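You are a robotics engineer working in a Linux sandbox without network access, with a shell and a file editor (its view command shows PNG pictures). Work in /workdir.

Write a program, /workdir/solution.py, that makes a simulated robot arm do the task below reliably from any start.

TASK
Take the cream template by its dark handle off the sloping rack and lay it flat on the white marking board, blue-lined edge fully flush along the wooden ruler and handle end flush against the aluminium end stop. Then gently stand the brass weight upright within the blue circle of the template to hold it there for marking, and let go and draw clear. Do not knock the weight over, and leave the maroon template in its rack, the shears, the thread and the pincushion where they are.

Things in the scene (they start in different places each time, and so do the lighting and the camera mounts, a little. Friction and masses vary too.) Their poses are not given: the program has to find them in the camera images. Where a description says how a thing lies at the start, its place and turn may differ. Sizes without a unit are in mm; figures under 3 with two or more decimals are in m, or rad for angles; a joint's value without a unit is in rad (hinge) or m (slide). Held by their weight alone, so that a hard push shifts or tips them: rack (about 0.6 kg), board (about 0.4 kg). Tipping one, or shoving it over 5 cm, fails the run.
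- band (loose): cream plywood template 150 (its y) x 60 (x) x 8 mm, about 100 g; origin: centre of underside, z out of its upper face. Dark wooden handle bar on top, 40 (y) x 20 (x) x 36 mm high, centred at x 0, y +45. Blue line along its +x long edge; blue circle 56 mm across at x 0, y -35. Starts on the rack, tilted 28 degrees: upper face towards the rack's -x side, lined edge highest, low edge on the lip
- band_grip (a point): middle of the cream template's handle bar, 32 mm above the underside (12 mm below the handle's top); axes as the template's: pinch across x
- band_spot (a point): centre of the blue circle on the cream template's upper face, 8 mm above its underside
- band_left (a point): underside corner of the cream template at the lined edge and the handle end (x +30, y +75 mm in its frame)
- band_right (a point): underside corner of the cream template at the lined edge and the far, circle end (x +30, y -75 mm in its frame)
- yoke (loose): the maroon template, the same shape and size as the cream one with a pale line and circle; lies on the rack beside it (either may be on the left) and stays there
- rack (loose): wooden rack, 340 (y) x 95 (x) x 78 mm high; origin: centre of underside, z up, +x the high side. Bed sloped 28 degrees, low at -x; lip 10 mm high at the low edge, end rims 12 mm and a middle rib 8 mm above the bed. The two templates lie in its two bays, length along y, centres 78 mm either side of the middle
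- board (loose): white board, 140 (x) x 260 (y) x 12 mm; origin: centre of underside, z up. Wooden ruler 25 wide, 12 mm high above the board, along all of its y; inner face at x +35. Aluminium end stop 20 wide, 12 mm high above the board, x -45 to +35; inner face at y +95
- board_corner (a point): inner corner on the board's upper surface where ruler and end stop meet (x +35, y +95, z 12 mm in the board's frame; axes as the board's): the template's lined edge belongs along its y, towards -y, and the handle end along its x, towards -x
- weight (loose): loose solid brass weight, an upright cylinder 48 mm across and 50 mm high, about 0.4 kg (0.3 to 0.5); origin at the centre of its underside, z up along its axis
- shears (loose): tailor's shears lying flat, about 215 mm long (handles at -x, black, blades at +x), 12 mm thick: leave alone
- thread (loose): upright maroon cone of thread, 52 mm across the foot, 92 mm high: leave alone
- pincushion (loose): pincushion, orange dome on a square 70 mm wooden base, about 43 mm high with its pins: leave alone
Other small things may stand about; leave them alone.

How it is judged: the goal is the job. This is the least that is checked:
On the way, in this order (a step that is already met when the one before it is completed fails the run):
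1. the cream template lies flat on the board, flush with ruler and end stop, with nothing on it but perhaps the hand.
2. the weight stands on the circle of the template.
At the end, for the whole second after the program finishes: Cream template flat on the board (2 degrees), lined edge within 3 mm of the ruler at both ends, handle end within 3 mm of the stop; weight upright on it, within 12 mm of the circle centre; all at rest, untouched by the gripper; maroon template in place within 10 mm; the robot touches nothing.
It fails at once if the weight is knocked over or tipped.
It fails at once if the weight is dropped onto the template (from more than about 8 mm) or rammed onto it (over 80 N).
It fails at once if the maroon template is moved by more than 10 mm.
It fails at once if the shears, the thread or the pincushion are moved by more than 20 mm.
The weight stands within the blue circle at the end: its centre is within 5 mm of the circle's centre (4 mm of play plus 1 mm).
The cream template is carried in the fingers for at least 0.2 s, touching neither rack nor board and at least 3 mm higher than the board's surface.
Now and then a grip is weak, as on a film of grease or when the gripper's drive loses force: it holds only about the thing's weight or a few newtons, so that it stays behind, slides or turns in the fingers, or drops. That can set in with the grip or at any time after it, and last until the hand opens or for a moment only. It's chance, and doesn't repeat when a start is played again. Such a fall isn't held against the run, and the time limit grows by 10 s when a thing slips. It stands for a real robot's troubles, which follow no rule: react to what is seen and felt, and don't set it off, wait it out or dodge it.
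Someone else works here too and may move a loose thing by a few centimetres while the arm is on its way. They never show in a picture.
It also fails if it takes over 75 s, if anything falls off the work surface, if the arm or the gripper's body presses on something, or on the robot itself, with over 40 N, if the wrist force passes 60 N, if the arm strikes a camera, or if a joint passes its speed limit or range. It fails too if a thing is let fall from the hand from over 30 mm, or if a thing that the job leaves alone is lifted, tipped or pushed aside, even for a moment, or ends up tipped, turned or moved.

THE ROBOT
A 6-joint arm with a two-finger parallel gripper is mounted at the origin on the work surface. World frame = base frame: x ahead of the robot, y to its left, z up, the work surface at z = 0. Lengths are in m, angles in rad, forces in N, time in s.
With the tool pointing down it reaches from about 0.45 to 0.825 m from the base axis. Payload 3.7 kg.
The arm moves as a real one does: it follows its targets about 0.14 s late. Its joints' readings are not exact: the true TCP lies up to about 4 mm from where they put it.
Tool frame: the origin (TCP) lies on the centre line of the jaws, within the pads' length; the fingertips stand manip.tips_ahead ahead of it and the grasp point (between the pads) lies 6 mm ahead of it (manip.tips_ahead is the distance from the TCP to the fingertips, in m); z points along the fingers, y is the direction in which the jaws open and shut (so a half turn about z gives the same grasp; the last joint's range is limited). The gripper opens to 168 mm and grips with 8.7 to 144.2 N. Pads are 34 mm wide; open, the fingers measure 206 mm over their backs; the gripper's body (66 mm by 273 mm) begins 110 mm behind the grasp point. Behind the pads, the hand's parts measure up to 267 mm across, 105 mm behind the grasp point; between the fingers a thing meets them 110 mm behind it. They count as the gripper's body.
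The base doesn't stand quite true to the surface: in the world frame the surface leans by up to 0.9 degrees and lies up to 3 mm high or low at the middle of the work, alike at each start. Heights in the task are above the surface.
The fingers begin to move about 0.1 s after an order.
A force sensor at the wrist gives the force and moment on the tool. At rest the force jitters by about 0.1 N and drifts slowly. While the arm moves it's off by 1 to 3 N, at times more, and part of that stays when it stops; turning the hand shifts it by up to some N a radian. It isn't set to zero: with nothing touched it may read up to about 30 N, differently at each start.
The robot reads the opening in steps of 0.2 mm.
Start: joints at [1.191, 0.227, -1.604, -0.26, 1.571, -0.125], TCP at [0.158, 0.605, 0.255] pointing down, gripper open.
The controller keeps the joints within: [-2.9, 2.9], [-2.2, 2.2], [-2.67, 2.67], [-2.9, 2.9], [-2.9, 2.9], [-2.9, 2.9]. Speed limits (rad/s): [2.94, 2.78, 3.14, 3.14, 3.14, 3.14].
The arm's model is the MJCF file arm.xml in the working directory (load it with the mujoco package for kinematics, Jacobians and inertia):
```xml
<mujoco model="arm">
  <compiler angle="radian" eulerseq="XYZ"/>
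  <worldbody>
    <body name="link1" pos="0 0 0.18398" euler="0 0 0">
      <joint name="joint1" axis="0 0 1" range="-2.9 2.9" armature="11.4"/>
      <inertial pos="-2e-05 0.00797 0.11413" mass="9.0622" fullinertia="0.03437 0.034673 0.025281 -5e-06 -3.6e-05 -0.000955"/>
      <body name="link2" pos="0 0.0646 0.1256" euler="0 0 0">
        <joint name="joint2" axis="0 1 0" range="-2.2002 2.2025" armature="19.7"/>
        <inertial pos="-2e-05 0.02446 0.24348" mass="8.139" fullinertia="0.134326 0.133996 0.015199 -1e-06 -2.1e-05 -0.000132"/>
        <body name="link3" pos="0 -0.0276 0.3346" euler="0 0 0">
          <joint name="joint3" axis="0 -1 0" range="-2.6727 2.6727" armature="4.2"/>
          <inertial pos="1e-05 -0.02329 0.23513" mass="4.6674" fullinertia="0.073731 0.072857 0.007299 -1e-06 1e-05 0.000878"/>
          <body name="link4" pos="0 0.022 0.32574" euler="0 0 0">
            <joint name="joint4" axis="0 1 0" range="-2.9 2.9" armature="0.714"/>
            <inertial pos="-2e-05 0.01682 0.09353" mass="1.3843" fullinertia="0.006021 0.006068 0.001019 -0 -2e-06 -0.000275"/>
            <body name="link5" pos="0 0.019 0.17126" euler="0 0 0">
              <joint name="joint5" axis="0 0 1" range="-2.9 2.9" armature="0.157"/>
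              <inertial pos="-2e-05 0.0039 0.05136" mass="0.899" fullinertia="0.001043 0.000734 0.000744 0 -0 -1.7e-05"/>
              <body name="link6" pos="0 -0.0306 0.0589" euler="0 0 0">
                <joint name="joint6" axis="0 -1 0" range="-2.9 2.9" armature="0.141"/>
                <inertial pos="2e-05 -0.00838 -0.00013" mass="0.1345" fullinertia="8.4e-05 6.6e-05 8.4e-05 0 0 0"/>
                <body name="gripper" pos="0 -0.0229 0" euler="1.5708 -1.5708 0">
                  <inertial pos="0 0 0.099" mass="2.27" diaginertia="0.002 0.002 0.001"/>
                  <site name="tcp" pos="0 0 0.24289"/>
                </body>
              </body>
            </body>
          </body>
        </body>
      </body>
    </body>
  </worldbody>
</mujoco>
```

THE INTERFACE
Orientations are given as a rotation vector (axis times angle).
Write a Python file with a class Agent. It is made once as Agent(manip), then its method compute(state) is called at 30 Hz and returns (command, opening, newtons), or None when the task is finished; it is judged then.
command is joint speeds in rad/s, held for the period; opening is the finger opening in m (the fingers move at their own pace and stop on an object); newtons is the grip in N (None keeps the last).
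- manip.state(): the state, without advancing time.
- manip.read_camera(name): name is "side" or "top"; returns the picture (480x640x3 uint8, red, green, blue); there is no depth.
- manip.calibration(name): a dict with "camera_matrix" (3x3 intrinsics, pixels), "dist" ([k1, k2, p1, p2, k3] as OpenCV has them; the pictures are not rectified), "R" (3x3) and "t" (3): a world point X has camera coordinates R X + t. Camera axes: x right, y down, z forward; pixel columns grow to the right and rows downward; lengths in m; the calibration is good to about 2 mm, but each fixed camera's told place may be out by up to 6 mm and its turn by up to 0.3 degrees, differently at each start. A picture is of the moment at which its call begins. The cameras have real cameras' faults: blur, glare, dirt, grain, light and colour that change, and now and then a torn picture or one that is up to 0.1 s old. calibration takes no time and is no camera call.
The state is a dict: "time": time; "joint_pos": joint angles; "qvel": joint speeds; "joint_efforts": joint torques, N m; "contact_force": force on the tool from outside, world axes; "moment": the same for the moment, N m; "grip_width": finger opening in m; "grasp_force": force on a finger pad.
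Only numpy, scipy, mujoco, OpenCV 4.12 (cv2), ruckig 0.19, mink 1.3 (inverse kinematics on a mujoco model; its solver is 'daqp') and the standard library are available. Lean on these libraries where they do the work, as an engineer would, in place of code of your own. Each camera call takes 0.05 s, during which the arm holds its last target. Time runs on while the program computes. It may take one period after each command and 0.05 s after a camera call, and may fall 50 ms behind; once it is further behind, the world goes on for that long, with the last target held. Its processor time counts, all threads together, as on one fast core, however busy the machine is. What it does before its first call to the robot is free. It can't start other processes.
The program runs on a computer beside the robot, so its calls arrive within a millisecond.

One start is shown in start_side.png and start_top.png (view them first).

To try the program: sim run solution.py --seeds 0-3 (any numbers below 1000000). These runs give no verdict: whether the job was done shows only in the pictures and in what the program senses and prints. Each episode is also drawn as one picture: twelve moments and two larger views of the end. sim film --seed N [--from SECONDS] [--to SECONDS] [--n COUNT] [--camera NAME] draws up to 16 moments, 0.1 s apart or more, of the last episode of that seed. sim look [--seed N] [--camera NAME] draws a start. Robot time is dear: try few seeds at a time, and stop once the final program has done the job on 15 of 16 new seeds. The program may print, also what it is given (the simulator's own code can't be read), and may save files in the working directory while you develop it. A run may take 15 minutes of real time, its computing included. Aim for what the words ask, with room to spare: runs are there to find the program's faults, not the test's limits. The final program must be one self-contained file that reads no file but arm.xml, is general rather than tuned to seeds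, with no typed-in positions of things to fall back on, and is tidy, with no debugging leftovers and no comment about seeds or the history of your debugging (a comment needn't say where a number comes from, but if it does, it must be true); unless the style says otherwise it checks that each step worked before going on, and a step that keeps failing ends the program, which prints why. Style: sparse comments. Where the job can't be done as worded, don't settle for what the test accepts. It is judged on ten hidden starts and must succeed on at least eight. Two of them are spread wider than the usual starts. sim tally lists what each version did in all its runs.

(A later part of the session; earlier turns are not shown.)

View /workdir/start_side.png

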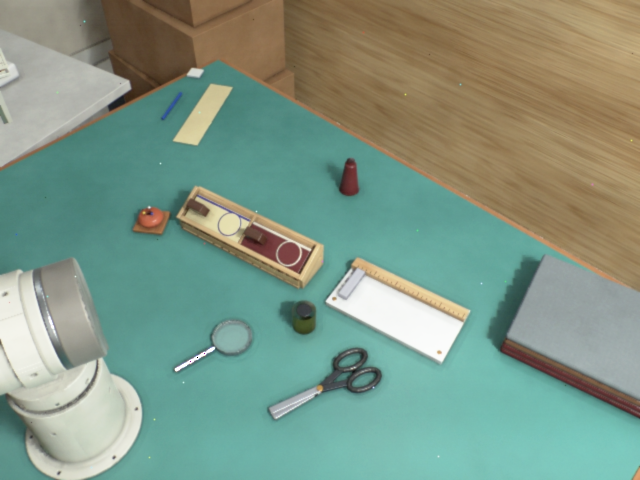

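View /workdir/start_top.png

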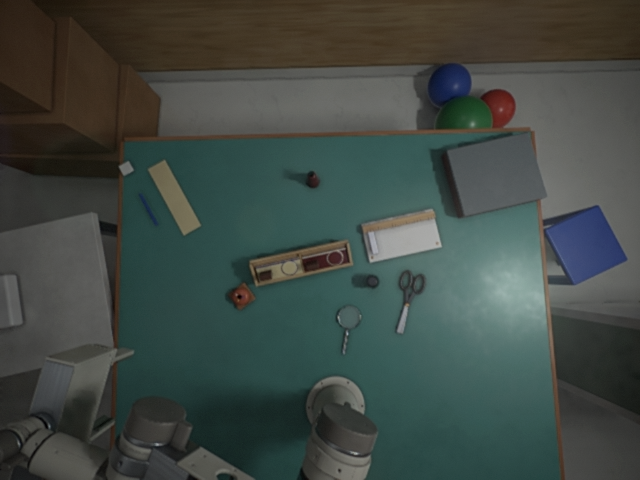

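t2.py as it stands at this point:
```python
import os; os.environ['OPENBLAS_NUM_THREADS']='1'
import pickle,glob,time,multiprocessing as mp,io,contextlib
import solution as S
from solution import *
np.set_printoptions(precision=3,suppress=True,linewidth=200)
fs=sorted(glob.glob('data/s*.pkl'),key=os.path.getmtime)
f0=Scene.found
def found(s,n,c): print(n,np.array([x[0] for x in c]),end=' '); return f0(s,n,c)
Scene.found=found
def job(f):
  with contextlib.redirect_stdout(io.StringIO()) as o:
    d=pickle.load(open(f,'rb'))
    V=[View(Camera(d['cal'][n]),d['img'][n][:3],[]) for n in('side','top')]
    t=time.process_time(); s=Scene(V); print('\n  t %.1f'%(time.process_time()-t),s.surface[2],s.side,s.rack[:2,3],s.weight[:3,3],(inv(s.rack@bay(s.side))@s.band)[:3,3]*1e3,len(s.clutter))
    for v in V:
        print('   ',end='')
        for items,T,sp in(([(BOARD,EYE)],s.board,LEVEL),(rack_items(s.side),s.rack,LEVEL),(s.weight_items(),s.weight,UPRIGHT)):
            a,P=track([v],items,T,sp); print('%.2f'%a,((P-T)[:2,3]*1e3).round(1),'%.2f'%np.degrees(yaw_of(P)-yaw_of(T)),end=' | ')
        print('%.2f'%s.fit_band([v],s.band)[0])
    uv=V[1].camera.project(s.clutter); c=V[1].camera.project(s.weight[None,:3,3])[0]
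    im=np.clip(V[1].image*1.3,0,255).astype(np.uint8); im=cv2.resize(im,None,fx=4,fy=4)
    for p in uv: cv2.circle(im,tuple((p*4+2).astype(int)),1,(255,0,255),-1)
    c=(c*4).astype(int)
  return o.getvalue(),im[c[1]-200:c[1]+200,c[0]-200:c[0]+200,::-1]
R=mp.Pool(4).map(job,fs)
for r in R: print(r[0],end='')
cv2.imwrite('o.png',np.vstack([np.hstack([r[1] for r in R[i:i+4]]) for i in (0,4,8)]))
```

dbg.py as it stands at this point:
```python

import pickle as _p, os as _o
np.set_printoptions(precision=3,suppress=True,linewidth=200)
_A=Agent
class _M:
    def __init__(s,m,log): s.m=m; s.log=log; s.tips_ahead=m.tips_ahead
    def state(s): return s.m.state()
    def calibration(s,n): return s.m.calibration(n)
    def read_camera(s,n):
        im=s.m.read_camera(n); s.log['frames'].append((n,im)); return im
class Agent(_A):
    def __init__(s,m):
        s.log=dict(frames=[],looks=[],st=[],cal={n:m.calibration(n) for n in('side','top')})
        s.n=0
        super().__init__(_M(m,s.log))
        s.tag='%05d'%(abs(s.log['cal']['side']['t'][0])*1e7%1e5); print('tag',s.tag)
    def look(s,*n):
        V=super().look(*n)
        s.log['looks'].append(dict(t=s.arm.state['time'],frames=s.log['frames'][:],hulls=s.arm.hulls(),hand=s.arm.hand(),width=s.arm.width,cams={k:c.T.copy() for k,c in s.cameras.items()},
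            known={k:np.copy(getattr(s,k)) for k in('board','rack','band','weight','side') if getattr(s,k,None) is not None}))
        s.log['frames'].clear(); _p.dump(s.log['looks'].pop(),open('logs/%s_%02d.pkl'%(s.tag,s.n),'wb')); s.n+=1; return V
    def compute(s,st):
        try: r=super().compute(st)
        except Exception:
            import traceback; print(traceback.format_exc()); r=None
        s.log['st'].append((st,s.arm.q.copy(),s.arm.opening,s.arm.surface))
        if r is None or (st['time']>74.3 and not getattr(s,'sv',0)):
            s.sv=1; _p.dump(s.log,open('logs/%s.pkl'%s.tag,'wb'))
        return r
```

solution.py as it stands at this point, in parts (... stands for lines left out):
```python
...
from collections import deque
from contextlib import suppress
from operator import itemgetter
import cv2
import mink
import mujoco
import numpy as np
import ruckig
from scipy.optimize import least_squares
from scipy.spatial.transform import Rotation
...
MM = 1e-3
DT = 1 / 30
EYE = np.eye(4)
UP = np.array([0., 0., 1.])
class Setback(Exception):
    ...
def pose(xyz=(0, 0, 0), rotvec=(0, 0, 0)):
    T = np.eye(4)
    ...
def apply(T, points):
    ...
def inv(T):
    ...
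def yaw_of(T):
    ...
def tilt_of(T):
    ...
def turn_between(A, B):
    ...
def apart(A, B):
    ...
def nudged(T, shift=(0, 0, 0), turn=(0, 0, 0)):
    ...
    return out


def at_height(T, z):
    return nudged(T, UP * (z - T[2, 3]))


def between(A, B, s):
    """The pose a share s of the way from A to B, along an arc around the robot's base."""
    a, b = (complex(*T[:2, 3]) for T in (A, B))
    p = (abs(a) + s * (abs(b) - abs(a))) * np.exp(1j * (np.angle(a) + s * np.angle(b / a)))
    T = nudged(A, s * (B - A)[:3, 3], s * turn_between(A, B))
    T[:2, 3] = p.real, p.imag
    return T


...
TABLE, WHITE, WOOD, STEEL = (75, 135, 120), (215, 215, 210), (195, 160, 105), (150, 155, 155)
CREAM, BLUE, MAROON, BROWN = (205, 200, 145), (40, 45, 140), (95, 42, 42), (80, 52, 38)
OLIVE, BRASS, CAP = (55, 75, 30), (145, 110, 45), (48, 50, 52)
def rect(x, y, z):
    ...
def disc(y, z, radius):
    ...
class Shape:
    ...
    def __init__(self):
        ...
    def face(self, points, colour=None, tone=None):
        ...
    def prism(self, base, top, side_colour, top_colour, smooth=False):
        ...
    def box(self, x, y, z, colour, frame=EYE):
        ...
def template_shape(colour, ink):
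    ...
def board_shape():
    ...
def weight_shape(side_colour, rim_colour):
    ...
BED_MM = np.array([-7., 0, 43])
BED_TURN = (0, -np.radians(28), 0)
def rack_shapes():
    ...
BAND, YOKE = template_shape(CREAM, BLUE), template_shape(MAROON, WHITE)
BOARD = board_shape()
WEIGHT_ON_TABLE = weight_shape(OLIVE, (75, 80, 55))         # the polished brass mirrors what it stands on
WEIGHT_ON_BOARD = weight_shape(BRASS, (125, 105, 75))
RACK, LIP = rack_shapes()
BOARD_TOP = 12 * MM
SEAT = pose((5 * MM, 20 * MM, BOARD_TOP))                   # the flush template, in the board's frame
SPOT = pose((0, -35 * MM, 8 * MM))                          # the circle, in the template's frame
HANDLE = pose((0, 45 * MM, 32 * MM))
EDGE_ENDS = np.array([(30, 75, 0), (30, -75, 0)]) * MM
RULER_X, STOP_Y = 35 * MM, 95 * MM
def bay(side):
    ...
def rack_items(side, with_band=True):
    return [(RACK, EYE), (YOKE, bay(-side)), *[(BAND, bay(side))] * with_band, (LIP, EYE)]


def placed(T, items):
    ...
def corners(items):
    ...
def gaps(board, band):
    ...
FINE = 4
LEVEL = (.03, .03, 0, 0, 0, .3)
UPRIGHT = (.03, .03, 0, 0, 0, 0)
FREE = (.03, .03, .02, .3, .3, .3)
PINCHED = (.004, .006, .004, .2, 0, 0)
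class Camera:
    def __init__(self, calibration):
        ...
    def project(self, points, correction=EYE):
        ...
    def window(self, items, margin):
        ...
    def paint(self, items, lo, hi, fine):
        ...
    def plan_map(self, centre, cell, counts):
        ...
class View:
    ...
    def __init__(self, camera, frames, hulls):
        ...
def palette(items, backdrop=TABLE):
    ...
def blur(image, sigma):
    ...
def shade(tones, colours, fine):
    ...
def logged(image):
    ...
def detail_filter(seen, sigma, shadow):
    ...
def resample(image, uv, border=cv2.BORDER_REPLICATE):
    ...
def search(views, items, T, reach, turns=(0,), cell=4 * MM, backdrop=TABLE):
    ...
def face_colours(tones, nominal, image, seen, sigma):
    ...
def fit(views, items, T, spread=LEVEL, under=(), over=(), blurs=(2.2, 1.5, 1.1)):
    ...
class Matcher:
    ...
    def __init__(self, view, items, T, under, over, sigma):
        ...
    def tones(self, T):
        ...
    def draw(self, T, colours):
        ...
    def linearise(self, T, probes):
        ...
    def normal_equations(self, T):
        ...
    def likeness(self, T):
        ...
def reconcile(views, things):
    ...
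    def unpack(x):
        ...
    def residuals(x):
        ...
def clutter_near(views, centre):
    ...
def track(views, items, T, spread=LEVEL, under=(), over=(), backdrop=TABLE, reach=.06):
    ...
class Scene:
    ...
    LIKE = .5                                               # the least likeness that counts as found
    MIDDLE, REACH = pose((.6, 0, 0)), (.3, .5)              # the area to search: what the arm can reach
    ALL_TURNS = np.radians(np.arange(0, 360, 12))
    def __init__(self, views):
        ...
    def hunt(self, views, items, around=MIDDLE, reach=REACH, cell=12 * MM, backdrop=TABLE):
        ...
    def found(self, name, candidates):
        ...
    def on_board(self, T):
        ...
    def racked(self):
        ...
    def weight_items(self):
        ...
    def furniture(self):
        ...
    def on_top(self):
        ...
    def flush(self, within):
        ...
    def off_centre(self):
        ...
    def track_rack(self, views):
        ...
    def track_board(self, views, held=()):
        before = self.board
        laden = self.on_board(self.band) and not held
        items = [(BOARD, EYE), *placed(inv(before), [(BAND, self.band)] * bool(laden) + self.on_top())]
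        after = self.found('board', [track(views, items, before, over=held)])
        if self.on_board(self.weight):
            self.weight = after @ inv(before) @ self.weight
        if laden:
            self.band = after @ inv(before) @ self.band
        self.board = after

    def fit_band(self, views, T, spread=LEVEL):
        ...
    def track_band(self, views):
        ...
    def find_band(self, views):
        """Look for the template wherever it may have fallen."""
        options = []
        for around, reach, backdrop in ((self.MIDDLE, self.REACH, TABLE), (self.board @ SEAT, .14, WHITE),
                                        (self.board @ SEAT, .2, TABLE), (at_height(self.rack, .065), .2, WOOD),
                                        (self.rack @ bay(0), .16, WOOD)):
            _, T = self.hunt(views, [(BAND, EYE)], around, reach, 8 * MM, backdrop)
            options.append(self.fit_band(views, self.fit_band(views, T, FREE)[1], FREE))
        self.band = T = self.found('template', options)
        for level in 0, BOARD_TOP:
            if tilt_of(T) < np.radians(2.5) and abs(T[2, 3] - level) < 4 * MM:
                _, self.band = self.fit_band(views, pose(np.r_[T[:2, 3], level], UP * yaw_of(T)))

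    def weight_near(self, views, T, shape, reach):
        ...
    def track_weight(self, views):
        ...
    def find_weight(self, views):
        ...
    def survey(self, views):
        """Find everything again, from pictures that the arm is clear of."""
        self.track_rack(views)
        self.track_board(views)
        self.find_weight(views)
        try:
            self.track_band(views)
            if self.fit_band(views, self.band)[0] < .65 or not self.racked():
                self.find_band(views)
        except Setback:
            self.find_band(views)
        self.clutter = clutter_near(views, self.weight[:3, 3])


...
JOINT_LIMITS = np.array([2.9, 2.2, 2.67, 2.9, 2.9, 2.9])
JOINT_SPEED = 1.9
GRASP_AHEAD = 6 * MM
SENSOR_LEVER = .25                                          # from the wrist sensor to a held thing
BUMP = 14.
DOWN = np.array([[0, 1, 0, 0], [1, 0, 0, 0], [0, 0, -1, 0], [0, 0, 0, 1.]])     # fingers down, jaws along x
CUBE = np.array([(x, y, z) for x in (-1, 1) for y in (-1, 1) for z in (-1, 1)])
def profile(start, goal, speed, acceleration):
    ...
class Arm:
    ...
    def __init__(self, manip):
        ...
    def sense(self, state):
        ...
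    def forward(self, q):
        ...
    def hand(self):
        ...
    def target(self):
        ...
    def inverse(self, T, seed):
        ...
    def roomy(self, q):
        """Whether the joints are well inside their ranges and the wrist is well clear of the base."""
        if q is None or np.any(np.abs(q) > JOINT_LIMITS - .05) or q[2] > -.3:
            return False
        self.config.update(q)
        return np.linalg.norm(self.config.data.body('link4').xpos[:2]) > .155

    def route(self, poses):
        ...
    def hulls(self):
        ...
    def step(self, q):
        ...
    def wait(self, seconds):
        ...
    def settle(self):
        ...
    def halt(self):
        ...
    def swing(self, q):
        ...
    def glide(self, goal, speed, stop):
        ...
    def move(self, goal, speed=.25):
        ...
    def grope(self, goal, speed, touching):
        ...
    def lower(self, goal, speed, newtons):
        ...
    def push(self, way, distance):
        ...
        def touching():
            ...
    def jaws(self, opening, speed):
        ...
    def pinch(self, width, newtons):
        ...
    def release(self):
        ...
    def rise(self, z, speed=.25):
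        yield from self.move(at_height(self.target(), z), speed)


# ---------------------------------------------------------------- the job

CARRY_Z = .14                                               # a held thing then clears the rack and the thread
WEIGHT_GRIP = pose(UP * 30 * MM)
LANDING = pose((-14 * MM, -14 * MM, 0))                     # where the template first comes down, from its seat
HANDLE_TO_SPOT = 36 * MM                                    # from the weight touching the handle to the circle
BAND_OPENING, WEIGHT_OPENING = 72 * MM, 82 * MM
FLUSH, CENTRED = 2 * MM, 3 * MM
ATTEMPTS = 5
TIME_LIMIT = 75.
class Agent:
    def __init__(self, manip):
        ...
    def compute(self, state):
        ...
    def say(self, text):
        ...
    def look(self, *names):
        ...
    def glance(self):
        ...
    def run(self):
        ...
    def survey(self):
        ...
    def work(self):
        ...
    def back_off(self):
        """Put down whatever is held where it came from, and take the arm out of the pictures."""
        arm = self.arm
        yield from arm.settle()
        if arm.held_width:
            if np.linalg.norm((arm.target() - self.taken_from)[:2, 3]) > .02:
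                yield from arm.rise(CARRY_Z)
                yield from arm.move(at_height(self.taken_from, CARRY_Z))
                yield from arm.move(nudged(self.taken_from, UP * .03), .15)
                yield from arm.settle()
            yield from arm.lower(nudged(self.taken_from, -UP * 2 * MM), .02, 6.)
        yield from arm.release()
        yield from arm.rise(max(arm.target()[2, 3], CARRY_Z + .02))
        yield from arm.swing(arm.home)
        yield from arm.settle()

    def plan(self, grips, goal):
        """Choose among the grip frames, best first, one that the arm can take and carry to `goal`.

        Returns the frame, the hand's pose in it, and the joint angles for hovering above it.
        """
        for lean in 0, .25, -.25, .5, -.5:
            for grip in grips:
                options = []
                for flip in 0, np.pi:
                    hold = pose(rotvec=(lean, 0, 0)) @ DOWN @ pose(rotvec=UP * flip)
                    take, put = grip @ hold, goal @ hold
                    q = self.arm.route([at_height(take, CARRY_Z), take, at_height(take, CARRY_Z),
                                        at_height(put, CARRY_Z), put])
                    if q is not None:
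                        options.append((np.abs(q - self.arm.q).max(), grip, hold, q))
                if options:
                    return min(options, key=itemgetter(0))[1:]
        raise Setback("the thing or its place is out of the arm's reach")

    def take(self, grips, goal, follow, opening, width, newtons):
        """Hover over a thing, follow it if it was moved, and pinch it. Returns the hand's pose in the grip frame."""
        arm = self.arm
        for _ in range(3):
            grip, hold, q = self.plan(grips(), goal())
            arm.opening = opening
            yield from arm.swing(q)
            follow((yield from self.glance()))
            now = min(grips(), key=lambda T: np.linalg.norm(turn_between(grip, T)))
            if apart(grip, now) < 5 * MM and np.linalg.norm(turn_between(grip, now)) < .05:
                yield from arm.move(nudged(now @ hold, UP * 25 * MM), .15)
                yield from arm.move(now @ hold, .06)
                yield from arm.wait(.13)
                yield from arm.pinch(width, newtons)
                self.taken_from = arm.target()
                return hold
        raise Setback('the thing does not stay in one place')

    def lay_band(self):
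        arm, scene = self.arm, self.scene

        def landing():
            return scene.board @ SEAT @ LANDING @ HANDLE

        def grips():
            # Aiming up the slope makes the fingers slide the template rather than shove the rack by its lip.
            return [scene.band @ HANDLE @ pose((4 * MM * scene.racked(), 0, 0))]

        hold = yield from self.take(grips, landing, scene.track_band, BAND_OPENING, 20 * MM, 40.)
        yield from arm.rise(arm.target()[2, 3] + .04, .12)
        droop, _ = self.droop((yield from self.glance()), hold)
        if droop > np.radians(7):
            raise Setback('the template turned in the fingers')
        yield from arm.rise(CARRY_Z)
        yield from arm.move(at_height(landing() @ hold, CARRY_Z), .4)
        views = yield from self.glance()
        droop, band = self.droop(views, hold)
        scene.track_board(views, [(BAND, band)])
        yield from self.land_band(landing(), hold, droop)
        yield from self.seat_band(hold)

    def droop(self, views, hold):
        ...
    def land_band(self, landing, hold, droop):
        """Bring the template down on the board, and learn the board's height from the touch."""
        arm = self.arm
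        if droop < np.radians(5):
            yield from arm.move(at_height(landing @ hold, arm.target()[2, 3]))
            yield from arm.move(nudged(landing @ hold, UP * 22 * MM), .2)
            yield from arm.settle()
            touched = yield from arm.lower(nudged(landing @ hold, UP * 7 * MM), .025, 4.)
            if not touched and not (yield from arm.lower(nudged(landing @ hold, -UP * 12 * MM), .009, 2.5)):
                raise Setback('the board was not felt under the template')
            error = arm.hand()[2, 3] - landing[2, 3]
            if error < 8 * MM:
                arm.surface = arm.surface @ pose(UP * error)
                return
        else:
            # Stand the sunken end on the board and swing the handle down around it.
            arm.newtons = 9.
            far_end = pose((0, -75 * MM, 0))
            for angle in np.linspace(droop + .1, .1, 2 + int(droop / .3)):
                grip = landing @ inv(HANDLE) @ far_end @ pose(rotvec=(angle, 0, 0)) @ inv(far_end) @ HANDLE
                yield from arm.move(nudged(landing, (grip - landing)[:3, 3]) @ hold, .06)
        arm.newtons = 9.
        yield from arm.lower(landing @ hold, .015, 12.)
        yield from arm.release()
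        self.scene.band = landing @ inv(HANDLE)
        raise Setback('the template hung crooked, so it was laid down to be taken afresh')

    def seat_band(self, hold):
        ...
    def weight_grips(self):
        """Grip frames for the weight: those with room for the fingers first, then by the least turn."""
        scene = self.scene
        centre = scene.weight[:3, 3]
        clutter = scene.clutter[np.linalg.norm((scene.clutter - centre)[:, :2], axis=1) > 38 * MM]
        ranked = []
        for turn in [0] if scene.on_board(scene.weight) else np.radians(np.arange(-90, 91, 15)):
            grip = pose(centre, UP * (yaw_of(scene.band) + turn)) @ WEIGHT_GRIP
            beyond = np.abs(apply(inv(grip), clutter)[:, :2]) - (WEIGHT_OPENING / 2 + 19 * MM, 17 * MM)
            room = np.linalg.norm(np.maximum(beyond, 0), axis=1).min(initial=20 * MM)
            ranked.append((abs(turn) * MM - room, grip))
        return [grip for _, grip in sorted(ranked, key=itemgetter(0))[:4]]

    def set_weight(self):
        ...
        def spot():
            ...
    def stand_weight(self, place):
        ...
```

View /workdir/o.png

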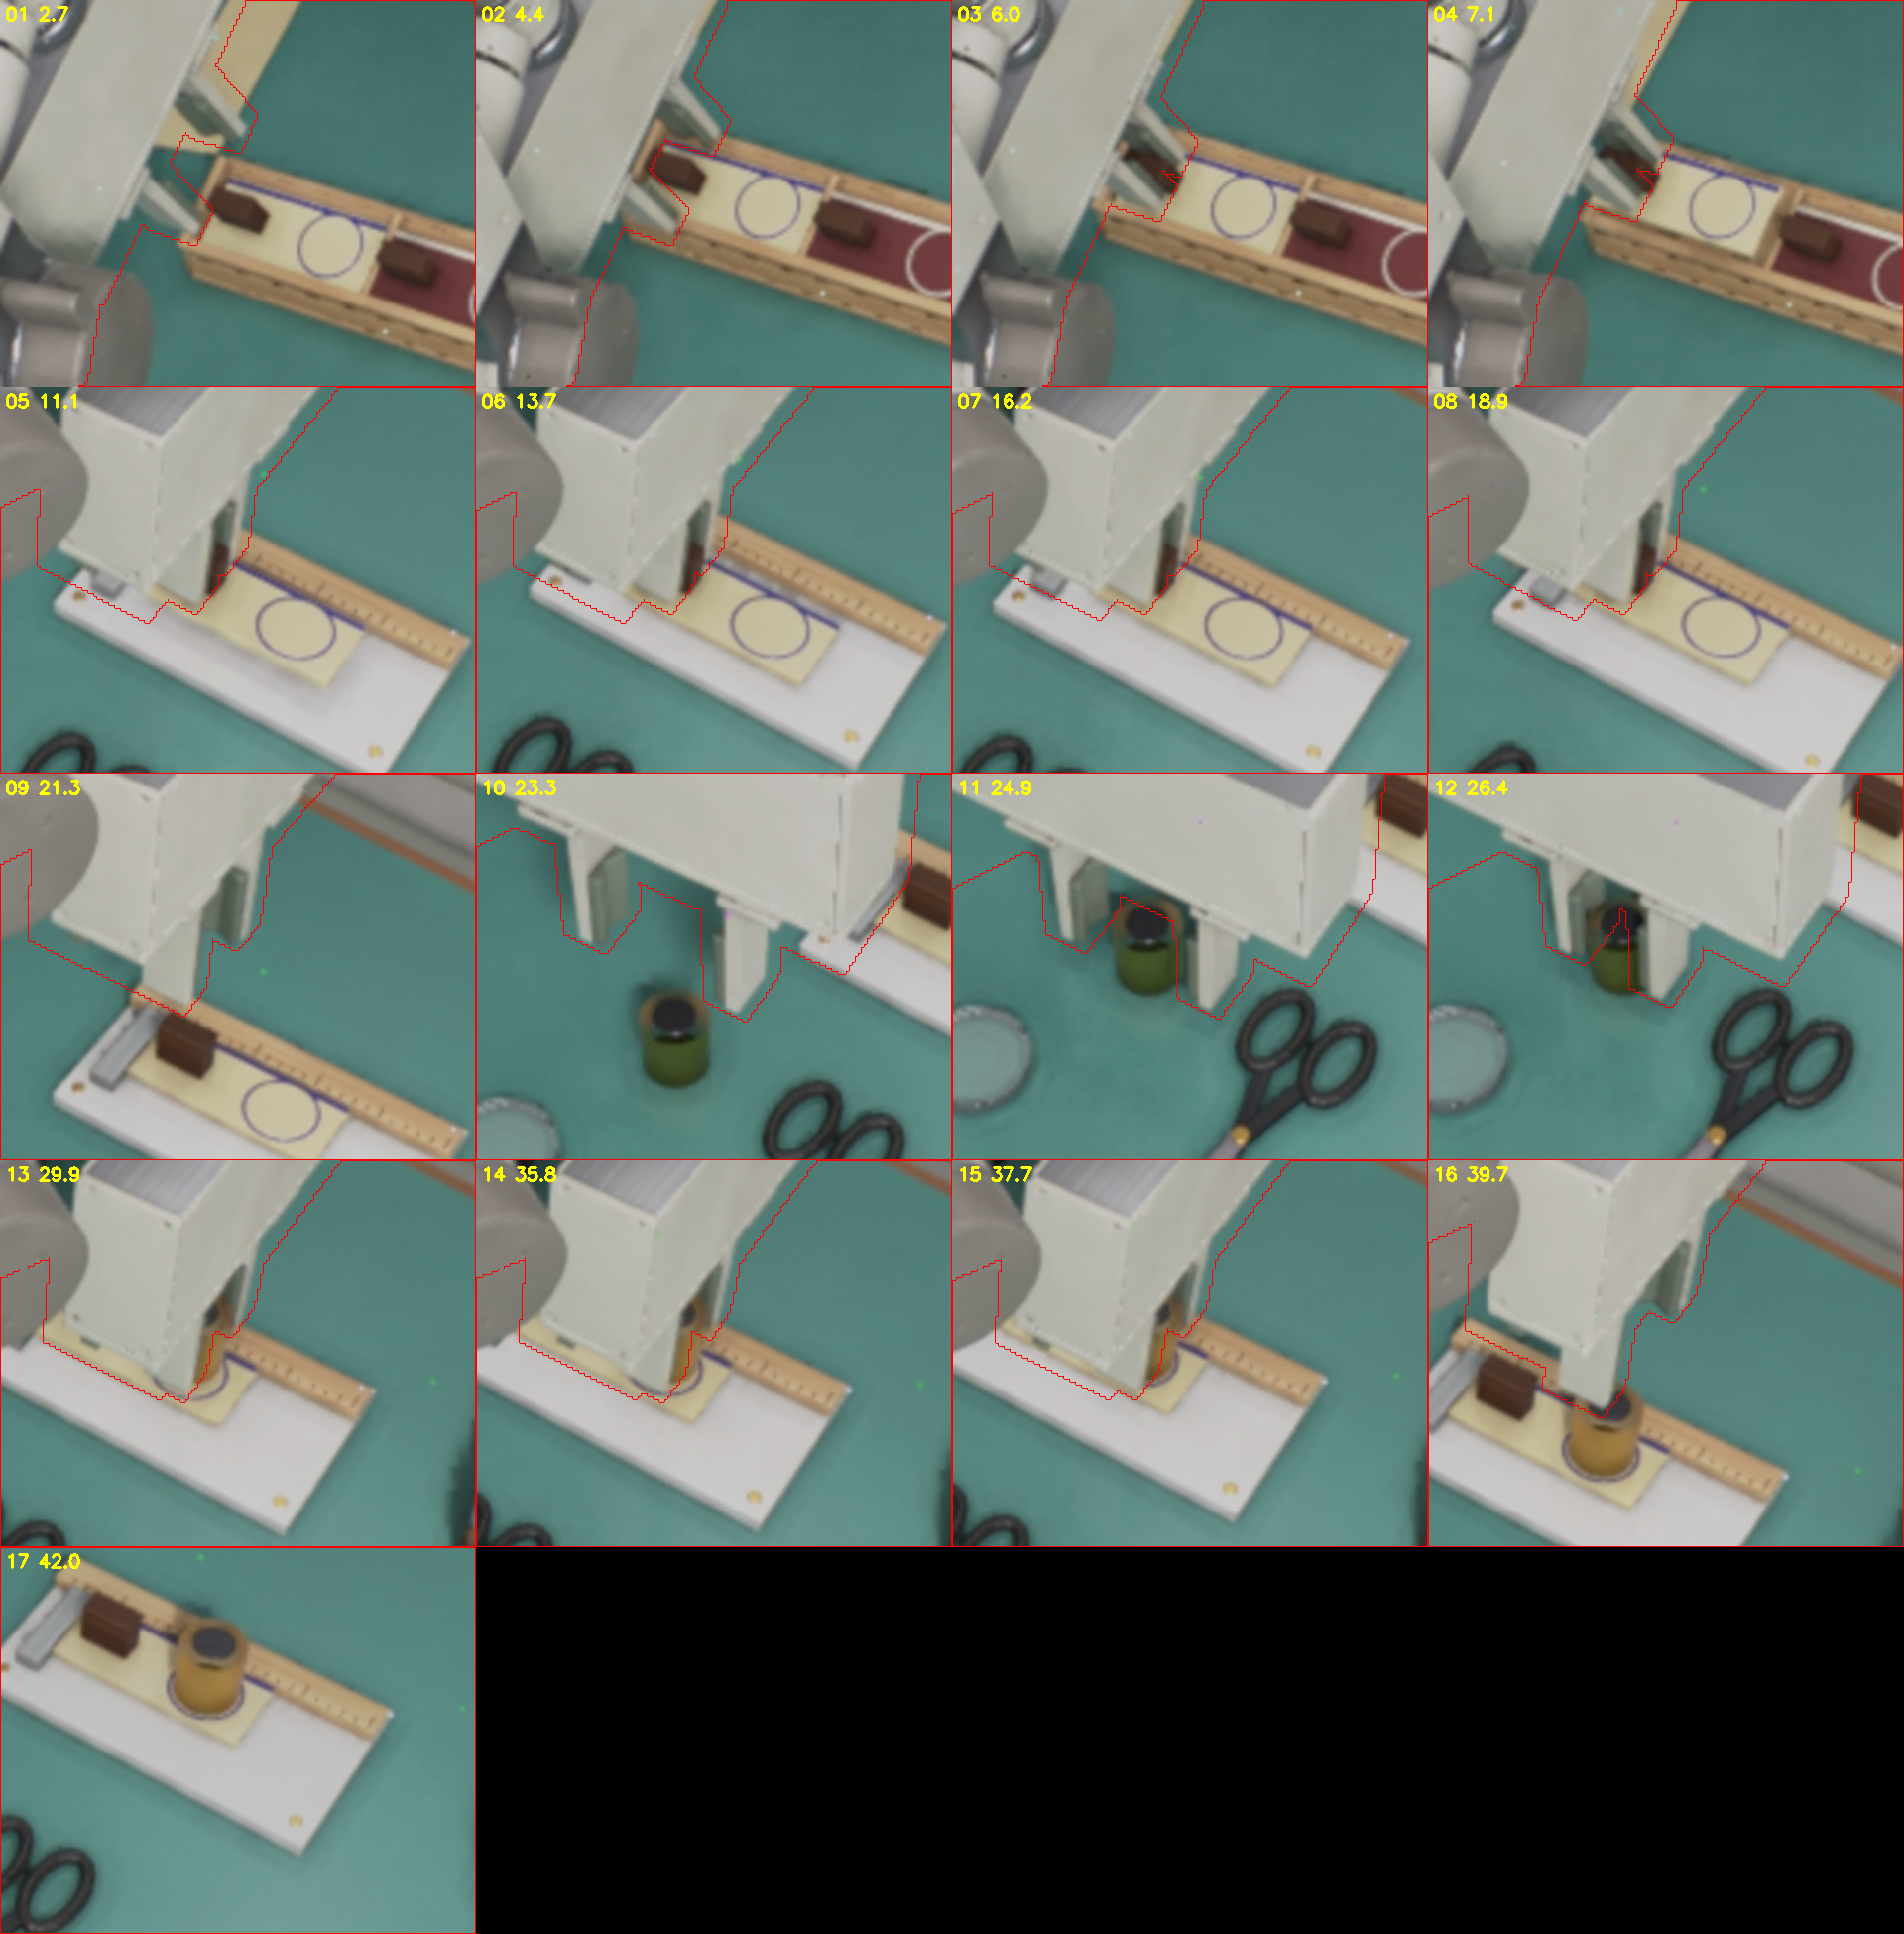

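```bash
cd /workdir; cat > ed.py <<'E'
def edit(*pairs,f='solution.py'):
    s=open(f).read()
    for a,b in zip(pairs[::2],pairs[1::2]):
        assert s.count(a)==1,(a,s.count(a)); s=s.replace(a,b)
    open(f,'w').write(s)
E
python - <<'E'
from ed import edit
edit("    return [(RACK, EYE), (YOKE, bay(-side)), *[(BAND, bay(side))] * with_band, (LIP, EYE)]",
"    band = [(BAND, bay(side))] if with_band else []\n    return [(RACK, EYE), (YOKE, bay(-side)), *band, (LIP, EYE)]",
"""        laden = self.on_board(self.band) and not held
        items = [(BOARD, EYE), *placed(inv(before), [(BAND, self.band)] * bool(laden) + self.on_top())]
""","""        laden = [(BAND, self.band)] if self.on_board(self.band) and not held else []
        items = [(BOARD, EYE), *placed(inv(before), laden + self.on_top())]
""",
"""            error = arm.hand()[2, 3] - landing[2, 3]
            if error < 8 * MM:
                arm.surface = arm.surface @ pose(UP * error)
                return
""","""            if arm.hand()[2, 3] - landing[2, 3] < 8 * MM:
                return
""",
"Bring the template down on the board, and learn the board's height from the touch.","Bring the template down until it touches the board. An early touch means that it hangs crooked.")
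E
python t2.py
cat > t3.py <<'E'
import os; os.environ['OPENBLAS_NUM_THREADS']='1'
from solution import *
import time
np.set_printoptions(precision=3,suppress=True,linewidth=200)
class M:
    tips_ahead=.017
    def state(s): return dict(joint_pos=np.array([1.191,0.227,-1.604,-0.26,1.571,-0.125]),grip_width=.168,contact_force=np.zeros(3),moment=np.zeros(3))
    def calibration(s,n): return dict(camera_matrix=np.eye(3),dist=np.zeros(5),R=np.eye(3),t=np.zeros(3))
rng=np.random.default_rng(0); A=Agent(M()); arm=A.arm
def pol(r,a,dy): return pose((r*np.cos(a),r*np.sin(a),0),UP*dy)
def low(q0,q1):
    z=[]
    for s in np.linspace(0,1,15):
        H=arm.forward(q0+s*(q1-q0)); z.append((apply(H,CUBE*(.017,.055,.011))[:,2].min(),apply(H,CUBE*(.033,.137,.07)-UP*.18)[:,2].min(),np.linalg.norm(arm.config.data.body('link4').xpos[:2])))
    return np.min(z,0)
L=[];L2=[];leans=[]
for i in range(250):
    s=rng.choice([-1,1]); ar=s*rng.uniform(.1,.55); ab=-s*rng.uniform(.25,.6)
    rr=rng.uniform(.47,.74); rack=pol(rr,ar,ar*.5+rng.uniform(-.75,.75)); rb=rng.uniform(.5,.75); board=pol(rb,ab,rng.uniform(-.45,.45))
    g=rack@bay(rng.choice([-1,1]))@HANDLE; arm.q=arm.home
    try:
        _,h,q=A.plan([g],board@SEAT@LANDING@HANDLE); L.append(low(arm.home,q)); leans.append(round(tilt_of(h@DOWN),2))
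    except Setback: print('band',np.hypot(*g[:2,3]).round(3),round(np.degrees(yaw_of(g)-np.arctan2(g[1,3],g[0,3]))),rb); continue
    arm.q=arm.route([at_height(board@SEAT@HANDLE@h,CARRY_Z)])
    if arm.q is None: arm.q=arm.home
    rw=rng.uniform(.37,.55); w=pol(rw,rng.uniform(-.5,.5),yaw_of(board)+rng.uniform(-1.57,1.57))@WEIGHT_GRIP
    try:
        _,h,q=A.plan([w],board@SEAT@SPOT@WEIGHT_GRIP); L2.append(low(arm.q,q))
    except Setback: print('w',round(rw,3),round(np.degrees(yaw_of(w)-np.arctan2(w[1,3],w[0,3]))),rb)
print(np.min(L,0),np.min(L2,0),np.unique(leans,return_counts=True))
E
python t3.py
```

View /workdir/o.png

```text
rack [0.827] board [0.825] weight [0.669] rack [0.827] template [0.828] 
  t 8.3 [ 0.001  0.     1.    -0.   ] 1 [0.633 0.2  ] [ 0.483 -0.142  0.   ] [0.39  1.765 0.   ] 769
   0.79 [-0.2  0.1] 0.00 | 0.86 [-0.2 -0.1] 0.06 | 0.78 [0.2 0. ] 0.00 | 0.85
   0.86 [ 0.6 -0.5] -0.00 | 0.81 [1.3 0.7] -0.17 | 0.56 [-0.5  0.5] 0.00 | 0.81
rack [0.832] board [0.813] weight [0.687 0.442] rack [0.833] template [0.756] 
  t 7.9 [ 0. -0.  1. -0.] -1 [0.637 0.261] [ 0.486 -0.029  0.   ] [-0.049 -0.48   0.   ] 505
   0.79 [0.  0.6] -0.02 | 0.83 [-0.1  0.2] -0.02 | 0.80 [0.  0.1] 0.00 | 0.78
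   0.85 [-0.6 -2.3] -0.16 | 0.84 [-0.1 -0.6] 0.07 | 0.57 [ 0.1 -0.1] 0.00 | 0.76
rack [0.812] board [0.833] weight [0.626 0.231] rack [0.811] template [0.769] 
  t 7.2 [ 0.     0.002  1.    -0.   ] -1 [ 0.642 -0.114] [ 0.503 -0.143  0.   ] [ 0.215 -0.827 -0.   ] 938
   0.83 [-0.1 -1.7] -0.04 | 0.87 [-0.  0.] 0.02 | 0.78 [-0.  -0.3] 0.00 | 0.86
   0.85 [-0.1  1. ] 0.11 | 0.75 [ 0.6 -0. ] -0.23 | 0.46 [-1.5  2.8] 0.00 | 0.69
rack [0.769] board [0.858] weight [0.693 0.274] rack [0.77] template [0.76] 
  t 8.0 [ 0.001 -0.002  1.    -0.   ] 1 [ 0.491 -0.222] [0.405 0.125 0.   ] [0.112 1.242 0.   ] 407
   0.84 [-0.   0.2] 0.03 | 0.78 [ 0. -0.] 0.03 | 0.84 [-0.2 -0.1] 0.00 | 0.75
   0.88 [ 0.2 -0.8] 0.08 | 0.76 [-0.5  0.4] -0.41 | 0.54 [0.5 0.4] 0.00 | 0.78
rack [0.79] board [0.823] weight [0.742] rack [0.79] template [0.789] 
  t 7.2 [ 0.003 -0.002  1.    -0.001] 1 [ 0.632 -0.142] [0.414 0.103 0.   ] [ 0.111  0.442 -0.   ] 782
   0.79 [ 0.1 -0.4] 0.03 | 0.85 [-0.1  0.1] 0.03 | 0.81 [-0.1 -0.2] 0.00 | 0.82
   0.86 [-0.3  0.7] 0.12 | 0.73 [ 0.6 -0.9] -0.54 | 0.64 [-0.   0.8] 0.00 | 0.77
rack [0.78] board [0.735] weight [0.713 0.385] rack [0.78] template [0.781] 
  t 8.6 [-0.002 -0.002  1.     0.001] 1 [ 0.579 -0.183] [0.451 0.062 0.   ] [-0.187  2.53  -0.   ] 927
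   0.71 [-0.1  0.1] 0.03 | 0.81 [-0.  0.] -0.01 | 0.77 [0.1 0.1] 0.00 | 0.82
   0.76 [0.6 0. ] 0.31 | 0.75 [-0.2 -0.5] 0.11 | 0.58 [-2.2  0. ] 0.00 | 0.78
rack [0.87] board [0.839] weight [0.708 0.303] rack [0.87] template [0.881] 
  t 8.1 [ 0.002 -0.002  1.    -0.001] 1 [0.604 0.215] [ 0.432 -0.093  0.   ] [0.65  1.983 0.   ] 292
   0.93 [0.1 0.1] -0.00 | 0.92 [-0.   0.1] 0.04 | 0.84 [-0.2 -0.2] 0.00 | 0.93
   0.77 [-1.8  0.2] 0.09 | 0.83 [ 0.2 -0.8] -0.25 | 0.58 [0.4 0.2] 0.00 | 0.84
rack [0.8] board [0.869] weight [0.695 0.286] rack [0.8] template [0.805] 
  t 10.0 [-0.    -0.002  1.     0.   ] 1 [ 0.569 -0.189] [ 0.441 -0.014  0.   ] [-0.365  0.845 -0.   ] 388
   0.84 [-0.2  0.1] -0.01 | 0.83 [0.1 0.1] -0.01 | 0.81 [0.1 0.1] 0.00 | 0.83
   0.90 [ 0.5 -0.3] 0.08 | 0.78 [-0.3 -0.6] -0.01 | 0.57 [-0.2 -0. ] 0.00 | 0.81
rack [0.795] board [0.807] weight [0.693] rack [0.795] template [0.791] 
  t 8.8 [ 0.002 -0.     1.    -0.001] 1 [0.521 0.097] [0.412 0.134 0.   ] [-0.143  1.269 -0.   ] 1397
   0.78 [-0.   0.1] 0.01 | 0.84 [0. 0.] 0.01 | 0.82 [-0.1 -0.4] 0.00 | 0.81
   0.83 [-0.1 -0. ] -0.09 | 0.76 [-0.1 -0.2] -0.22 | 0.57 [0.1 0.8] 0.00 | 0.78
rack [0.798] board [0.836] weight [0.681 0.304] rack [0.796] template [0.767] 
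  t 7.0 [-0.    -0.003  1.     0.001] -1 [ 0.552 -0.243] [0.438 0.021 0.   ] [-0.467 -1.988 -0.   ] 554
   0.85 [0.2 1.5] -0.00 | 0.82 [0.  0.1] 0.00 | 0.78 [0.1 0.2] 0.00 | 0.78
   0.86 [ 0.2 -3.3] -0.06 | 0.79 [-0.3 -2.1] -0.05 | 0.58 [-0.2 -0.8] 0.00 | 0.77
rack [0.857] board [0.897] weight [0.705 0.313] rack [0.857] template [0.817] 
  t 8.2 [ 0.003  0.001  1.    -0.002] -1 [ 0.611 -0.165] [ 0.432 -0.047  0.   ] [-0.216 -0.801  0.   ] 242
   0.94 [-0.3  0.4] 0.01 | 0.89 [-0.1 -0. ] 0.01 | 0.80 [-0.1 -0. ] 0.00 | 0.84
   0.86 [ 0.7 -0.3] -0.20 | 0.83 [ 0.5 -0.4] -0.04 | 0.60 [1.  0.7] 0.00 | 0.81
rack [0.803] board [0.814] weight [0.758 0.466] rack [0.802] template [0.763] 
  t 6.8 [-0.005  0.001  1.     0.003] -1 [0.516 0.063] [0.415 0.184 0.   ] [-0.861 -1.206 -0.   ] 859
   0.83 [0.5 0.9] 0.01 | 0.82 [0.2 0.4] 0.02 | 0.88 [0.2 0.2] 0.00 | 0.78
   0.83 [-1.1  0.1] -0.14 | 0.80 [-0.5 -1.9] -0.13 | 0.64 [-0.7 -0.7] 0.00 | 0.78
band 0.424 6 0.7281888943194305
band 0.416 10 0.6791876701409321
band 0.471 -3 0.7038776016647529
band 0.438 -2 0.5456780644155694
band 0.41 13 0.599619610696228
band 0.457 3 0.5050466132524298
band 0.475 -18 0.5243306730470461
band 0.477 8 0.7044545824228119
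band 0.462 6 0.6060575567169051
band 0.405 20 0.5187993221215913
band 0.48 -15 0.5033120952458785
band 0.466 4 0.5045914276315895
band 0.432 7 0.7430773427610656
band 0.468 0 0.7240591175646505
band 0.464 -2 0.5853920201693633
band 0.454 8 0.6022020155711318
[0.087 0.144 0.181] [0.106 0.208 0.179] (array([0.  , 0.25, 0.5 ]), array([200,  10,  24]))
```

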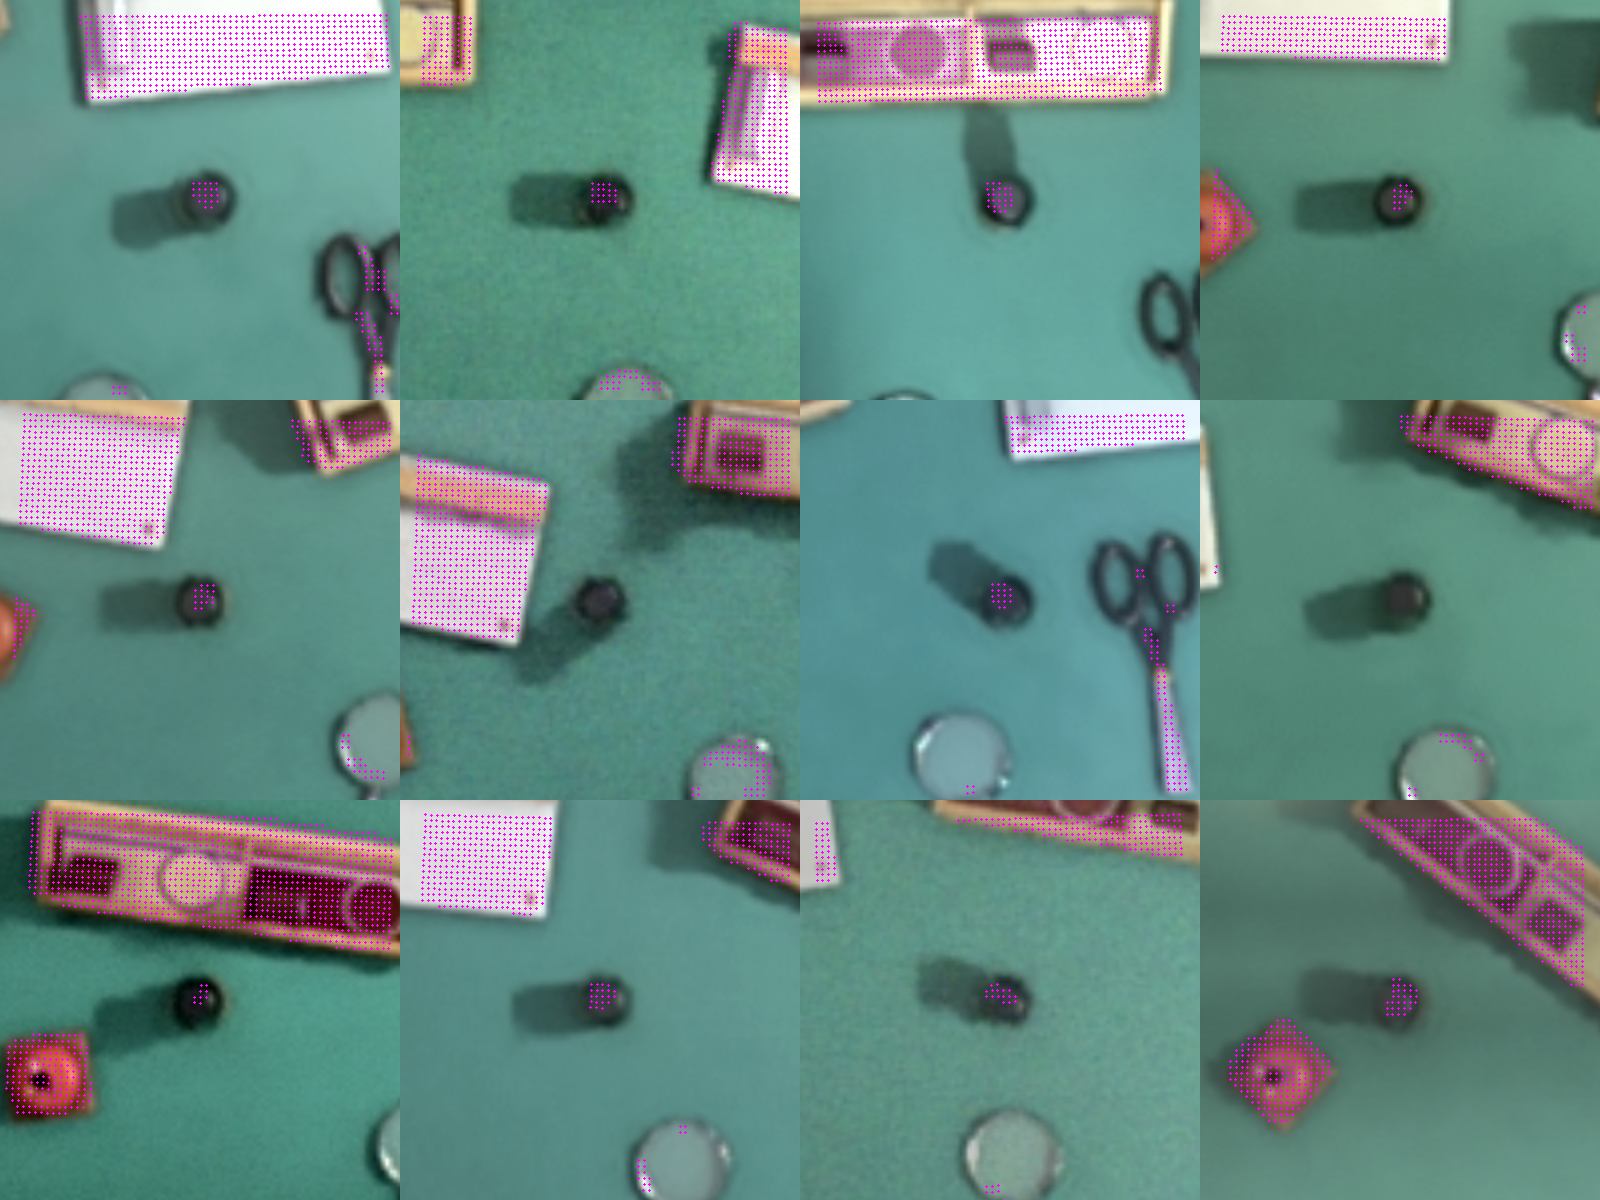

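```bash
cd /workdir; python - <<'E'
from ed import edit
edit("""def between(A, B, s):""","""def levelled(T, z):
    return pose(np.r_[T[:2, 3], z], UP * yaw_of(T))


def between(A, B, s):""",
"pose(np.r_[T[:2, 3], level], UP * yaw_of(T))","levelled(T, level)",
"""                    take, put = grip @ hold, goal @ hold
                    q = self.arm.route([at_height(take, CARRY_Z), take, at_height(take, CARRY_Z),
                                        at_height(put, CARRY_Z), put])
""","""                    above = levelled(grip, CARRY_Z)
                    way = above, nudged(grip, UP * LIFT), grip, above, levelled(goal, CARRY_Z), goal
                    q = self.arm.route([T @ hold for T in way])
""",
"yield from arm.move(nudged(now @ hold, UP * 25 * MM), .15)\n                yield from arm.move(now @ hold, .06)",
"yield from arm.move(nudged(now @ hold, UP * LIFT))\n                yield from arm.move(now @ hold, .08)",
"yield from arm.rise(arm.target()[2, 3] + .04, .12)","yield from arm.rise(arm.target()[2, 3] + LIFT, .12)",
"""        yield from arm.rise(CARRY_Z)
        yield from arm.move(at_height(landing() @ hold, CARRY_Z), .4)""","""        yield from arm.move(levelled(arm.target() @ inv(hold), CARRY_Z) @ hold)
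        yield from arm.move(at_height(landing() @ hold, CARRY_Z), .4)""",
"WEIGHT_GRIP = pose","LIFT = .04\nWEIGHT_GRIP = pose",
"JOINT_LIMITS - .05)","JOINT_LIMITS - .03)",
"return np.linalg.norm(self.config.data.body('link4').xpos[:2]) > .155","return self.config.data.body('link4').xpos[:2] @ (np.cos(q[0]), np.sin(q[0])) > .145",
"        self.clutter = clutter_near(views, self.weight[:3, 3])\n","        points = clutter_near(views, self.weight[:3, 3])\n        self.clutter = points[np.linalg.norm((points - self.weight[:3, 3])[:, :2], axis=1) > 38 * MM]\n",
"        clutter = scene.clutter[np.linalg.norm((scene.clutter - centre)[:, :2], axis=1) > 38 * MM]\n","",
"        centre = scene.weight[:3, 3]\n","","pose(centre, UP * (yaw","pose(scene.weight[:3, 3], UP * (yaw",
"apply(inv(grip), clutter)","apply(inv(grip), scene.clutter)",
"yield from arm.rise(max(arm.target()[2, 3], CARRY_Z + .02))","""here = arm.target()
        upright = pose(here[:3, 3], UP * yaw_of(here @ inv(DOWN))) @ DOWN
        yield from arm.rise(here[2, 3] + LIFT)
        yield from arm.move(at_height(upright, max(here[2, 3] + LIFT, CARRY_Z + .02)))""")
E
python t3.py
cat > dbg.py <<'E'


import pickle as _p, os as _o
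np.set_printoptions(precision=3,suppress=True,linewidth=200)
_A=Agent
class _M:
    def __init__(s,m,log): s.m=m; s.log=log; s.tips_ahead=m.tips_ahead
    def state(s): return s.m.state()
    def calibration(s,n): return s.m.calibration(n)
    def read_camera(s,n):
        im=s.m.read_camera(n); s.log['frames'].append((n,im)); return im
_f0=Scene.found; _L=[]
def _found(s,n,c): _L.append(n[0]+'/'.join('%.2f'%x[0] for x in c)); return _f0(s,n,c)
Scene.found=_found
_push=Arm.push
def _pu(s,way,d):
    a=s.hand(); r=yield from _push(s,way,d); _L.append('push%s%.1f'%('+' if r else '-',(s.hand()-a)[:3,3]@way*1e3)); return r
Arm.push=_pu
class Agent(_A):
    def __init__(s,m):
        s.log=dict(frames=[],st=[],cal={n:m.calibration(n) for n in('side','top')}); s.n=0
        super().__init__(_M(m,s.log))
        s.tag='%05d'%(abs(s.log['cal']['side']['t'][0])*1e7%1e5); print('tag',s.tag)
    def say(s,t): print('     ',*_L); _L.clear(); super().say(t)
    def droop(s,v,h):
        r=super().droop(v,h); _L.append('droop%.1f'%np.degrees(r[0])); return r
    def seat_band(s,h):
        _L.append('z%.1f lean%.2f'%(s.arm.hand()[2,3]*1e3-44,tilt_of(h@DOWN))); a=s.arm.surface.copy()
        yield from super().seat_band(h); _L.append('bias%.1f'%((s.arm.surface-a)[0,3]*1e3))
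    def look(s,*n):
        V=super().look(*n); _L.append('@%.1f'%s.arm.state['time'])
        _p.dump(dict(t=s.arm.state['time'],frames=s.log['frames'][:],hulls=s.arm.hulls(),hand=s.arm.hand(),width=s.arm.width,cams={k:c.T.copy() for k,c in s.cameras.items()},
            known=dict(s.scene.__dict__) if s.scene else {}),open('logs/%s_%02d.pkl'%(s.tag,s.n),'wb')); s.n+=1
        s.log['frames'].clear(); return V
    def compute(s,st):
        try: r=super().compute(st)
        except Exception:
            import traceback; print(traceback.format_exc()); r=None
        s.log['st'].append((st,s.arm.q.copy(),s.arm.opening,s.arm.surface))
        if r is None or len(s.log['st'])%150==0:
            _p.dump(s.log,open('logs/%s.pkl'%s.tag,'wb'))
        return r
E
mkdir -p old; mv logs/* old/; cat solution.py dbg.py > dev.py; time sim run dev.py --seeds 1-4
```

```text
band 0.424 6 0.7281888943194305
band 0.416 10 0.6791876701409321
band 0.429 16 0.7400619382578213
band 0.463 6 0.7420888017226659
band 0.471 -16 0.7286123492259529
band 0.464 7 0.5820365229530199
band 0.47 1 0.6097416324254062
[0.122 0.221 0.261] [0.104 0.205 0.173] (array([0.  , 0.25, 0.5 ]), array([195,  28,  20]))
seed 1: ran (42.73 s, 3.37 s of it while the program computed)
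  peaks (forces smoothed over 0.04 s; joint_speed as a share of its limit): {'wrist_N': 9.46, 'joint_speed': 0.66}
  printed:
    tag 35739
          @0.0 r0.81 b0.83 w0.63/0.23 r0.81 t0.77 @4.2 r0.87 t0.87 @8.8 droop3.0 @11.9 droop-0.2 b0.84 z-1.4 lean0.00 @16.1 b0.81 t0.85 push+8.6 push+2.0 @23.0 b0.86 t0.88
     23.0 s: template laid; gaps at the ruler and the stop [-0.7 -1.   0.1] mm
          bias3.8 @24.8 w0.75 @30.7 b0.82 t0.88 push+16.0 @40.9 w0.88 b0.85 t0.87 w0.90
     40.9 s: weight set down [1.  0.8] mm from the circle's centre
         
     40.9 s: done
seed 2: ran (41.13 s, 3.42 s of it while the program computed)
  peaks (forces smoothed over 0.04 s; joint_speed as a share of its limit): {'wrist_N': 8.62, 'joint_speed': 0.66}; upsets: ['board was moved 19 mm at 10.7 s']
  printed:
    tag 59344
          @0.0 r0.83 b0.81 w0.70/0.44 r0.83 t0.76 @3.8 r0.85 t0.78 @8.4 droop0.4 @11.4 droop0.4 b0.79 z-2.2 lean0.00 @16.2 b0.66 t0.83 push+6.0 push+5.0 @23.0 b0.81 t0.87
     23.0 s: template laid; gaps at the ruler and the stop [-0.1  0.1  0.5] mm
          bias-5.1 @24.6 w0.80 @30.0 b0.77 t0.88 push+11.7 @39.4 w0.77 b0.74 t0.73 w0.77
     39.4 s: weight set down [-0.1 -0.7] mm from the circle's centre
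         
     39.4 s: done
seed 3: ran (41.54 s, 3.81 s of it while the program computed)
  peaks (forces smoothed over 0.04 s; joint_speed as a share of its limit): {'wrist_N': 7.26, 'joint_speed': 0.66}; upsets: ['board was moved 25 mm at 3.2 s']
  printed:
    tag 23901
          @0.0 r0.79 b0.82 w0.74 r0.79 t0.79 @4.2 r0.84 t0.83 @8.8 droop2.0 @11.8 droop-0.1 b0.77 z0.0 lean0.00 @16.3 b0.77 t0.82 push+6.1 push+4.5 @23.1 b0.82 t0.83
     23.1 s: template laid; gaps at the ruler and the stop [-0.3  0.2  1.7] mm
          bias-1.4 @24.7 w0.86 @30.1 b0.75 t0.78 push+13.6 @39.7 w0.87 b0.82 t0.80 w0.88
     39.7 s: weight set down [0.6 0.5] mm from the circle's centre
         
     39.7 s: done
seed 4: ran (40.77 s, 3.87 s of it while the program computed)
  peaks (forces smoothed over 0.04 s; joint_speed as a share of its limit): {'wrist_N': 8.04, 'joint_speed': 0.67}
  printed:
    tag 33309
          @0.0 r0.77 b0.86 w0.69/0.28 r0.77 t0.76 @4.4 r0.77 t0.73 @9.0 droop1.1 @12.2 droop0.0 b0.80 z3.4 lean0.25 @15.8 b0.77 t0.87 push+6.2 push+2.1 @22.3 b0.83 t0.84
     22.3 s: template laid; gaps at the ruler and the stop [-0.2 -0.4  0.5] mm
          bias4.3 @24.0 w0.83 @29.4 b0.79 t0.84 push+12.1 @39.1 w0.85 b0.82 t0.83 w0.85
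     39.1 s: weight set down [0.9 1.8] mm from the circle's centre
         
     39.1 s: done
seed 1 drawn, picture: /workdir/pics/film_20_1.png
seed 2 drawn, picture: /workdir/pics/film_20_2.png
seed 3 drawn, picture: /workdir/pics/film_20_3.png
seed 4 drawn, picture: /workdir/pics/film_20_4.png
4 run

real	3m3.053s
user	0m0.062s
sys	0m0.004s
```

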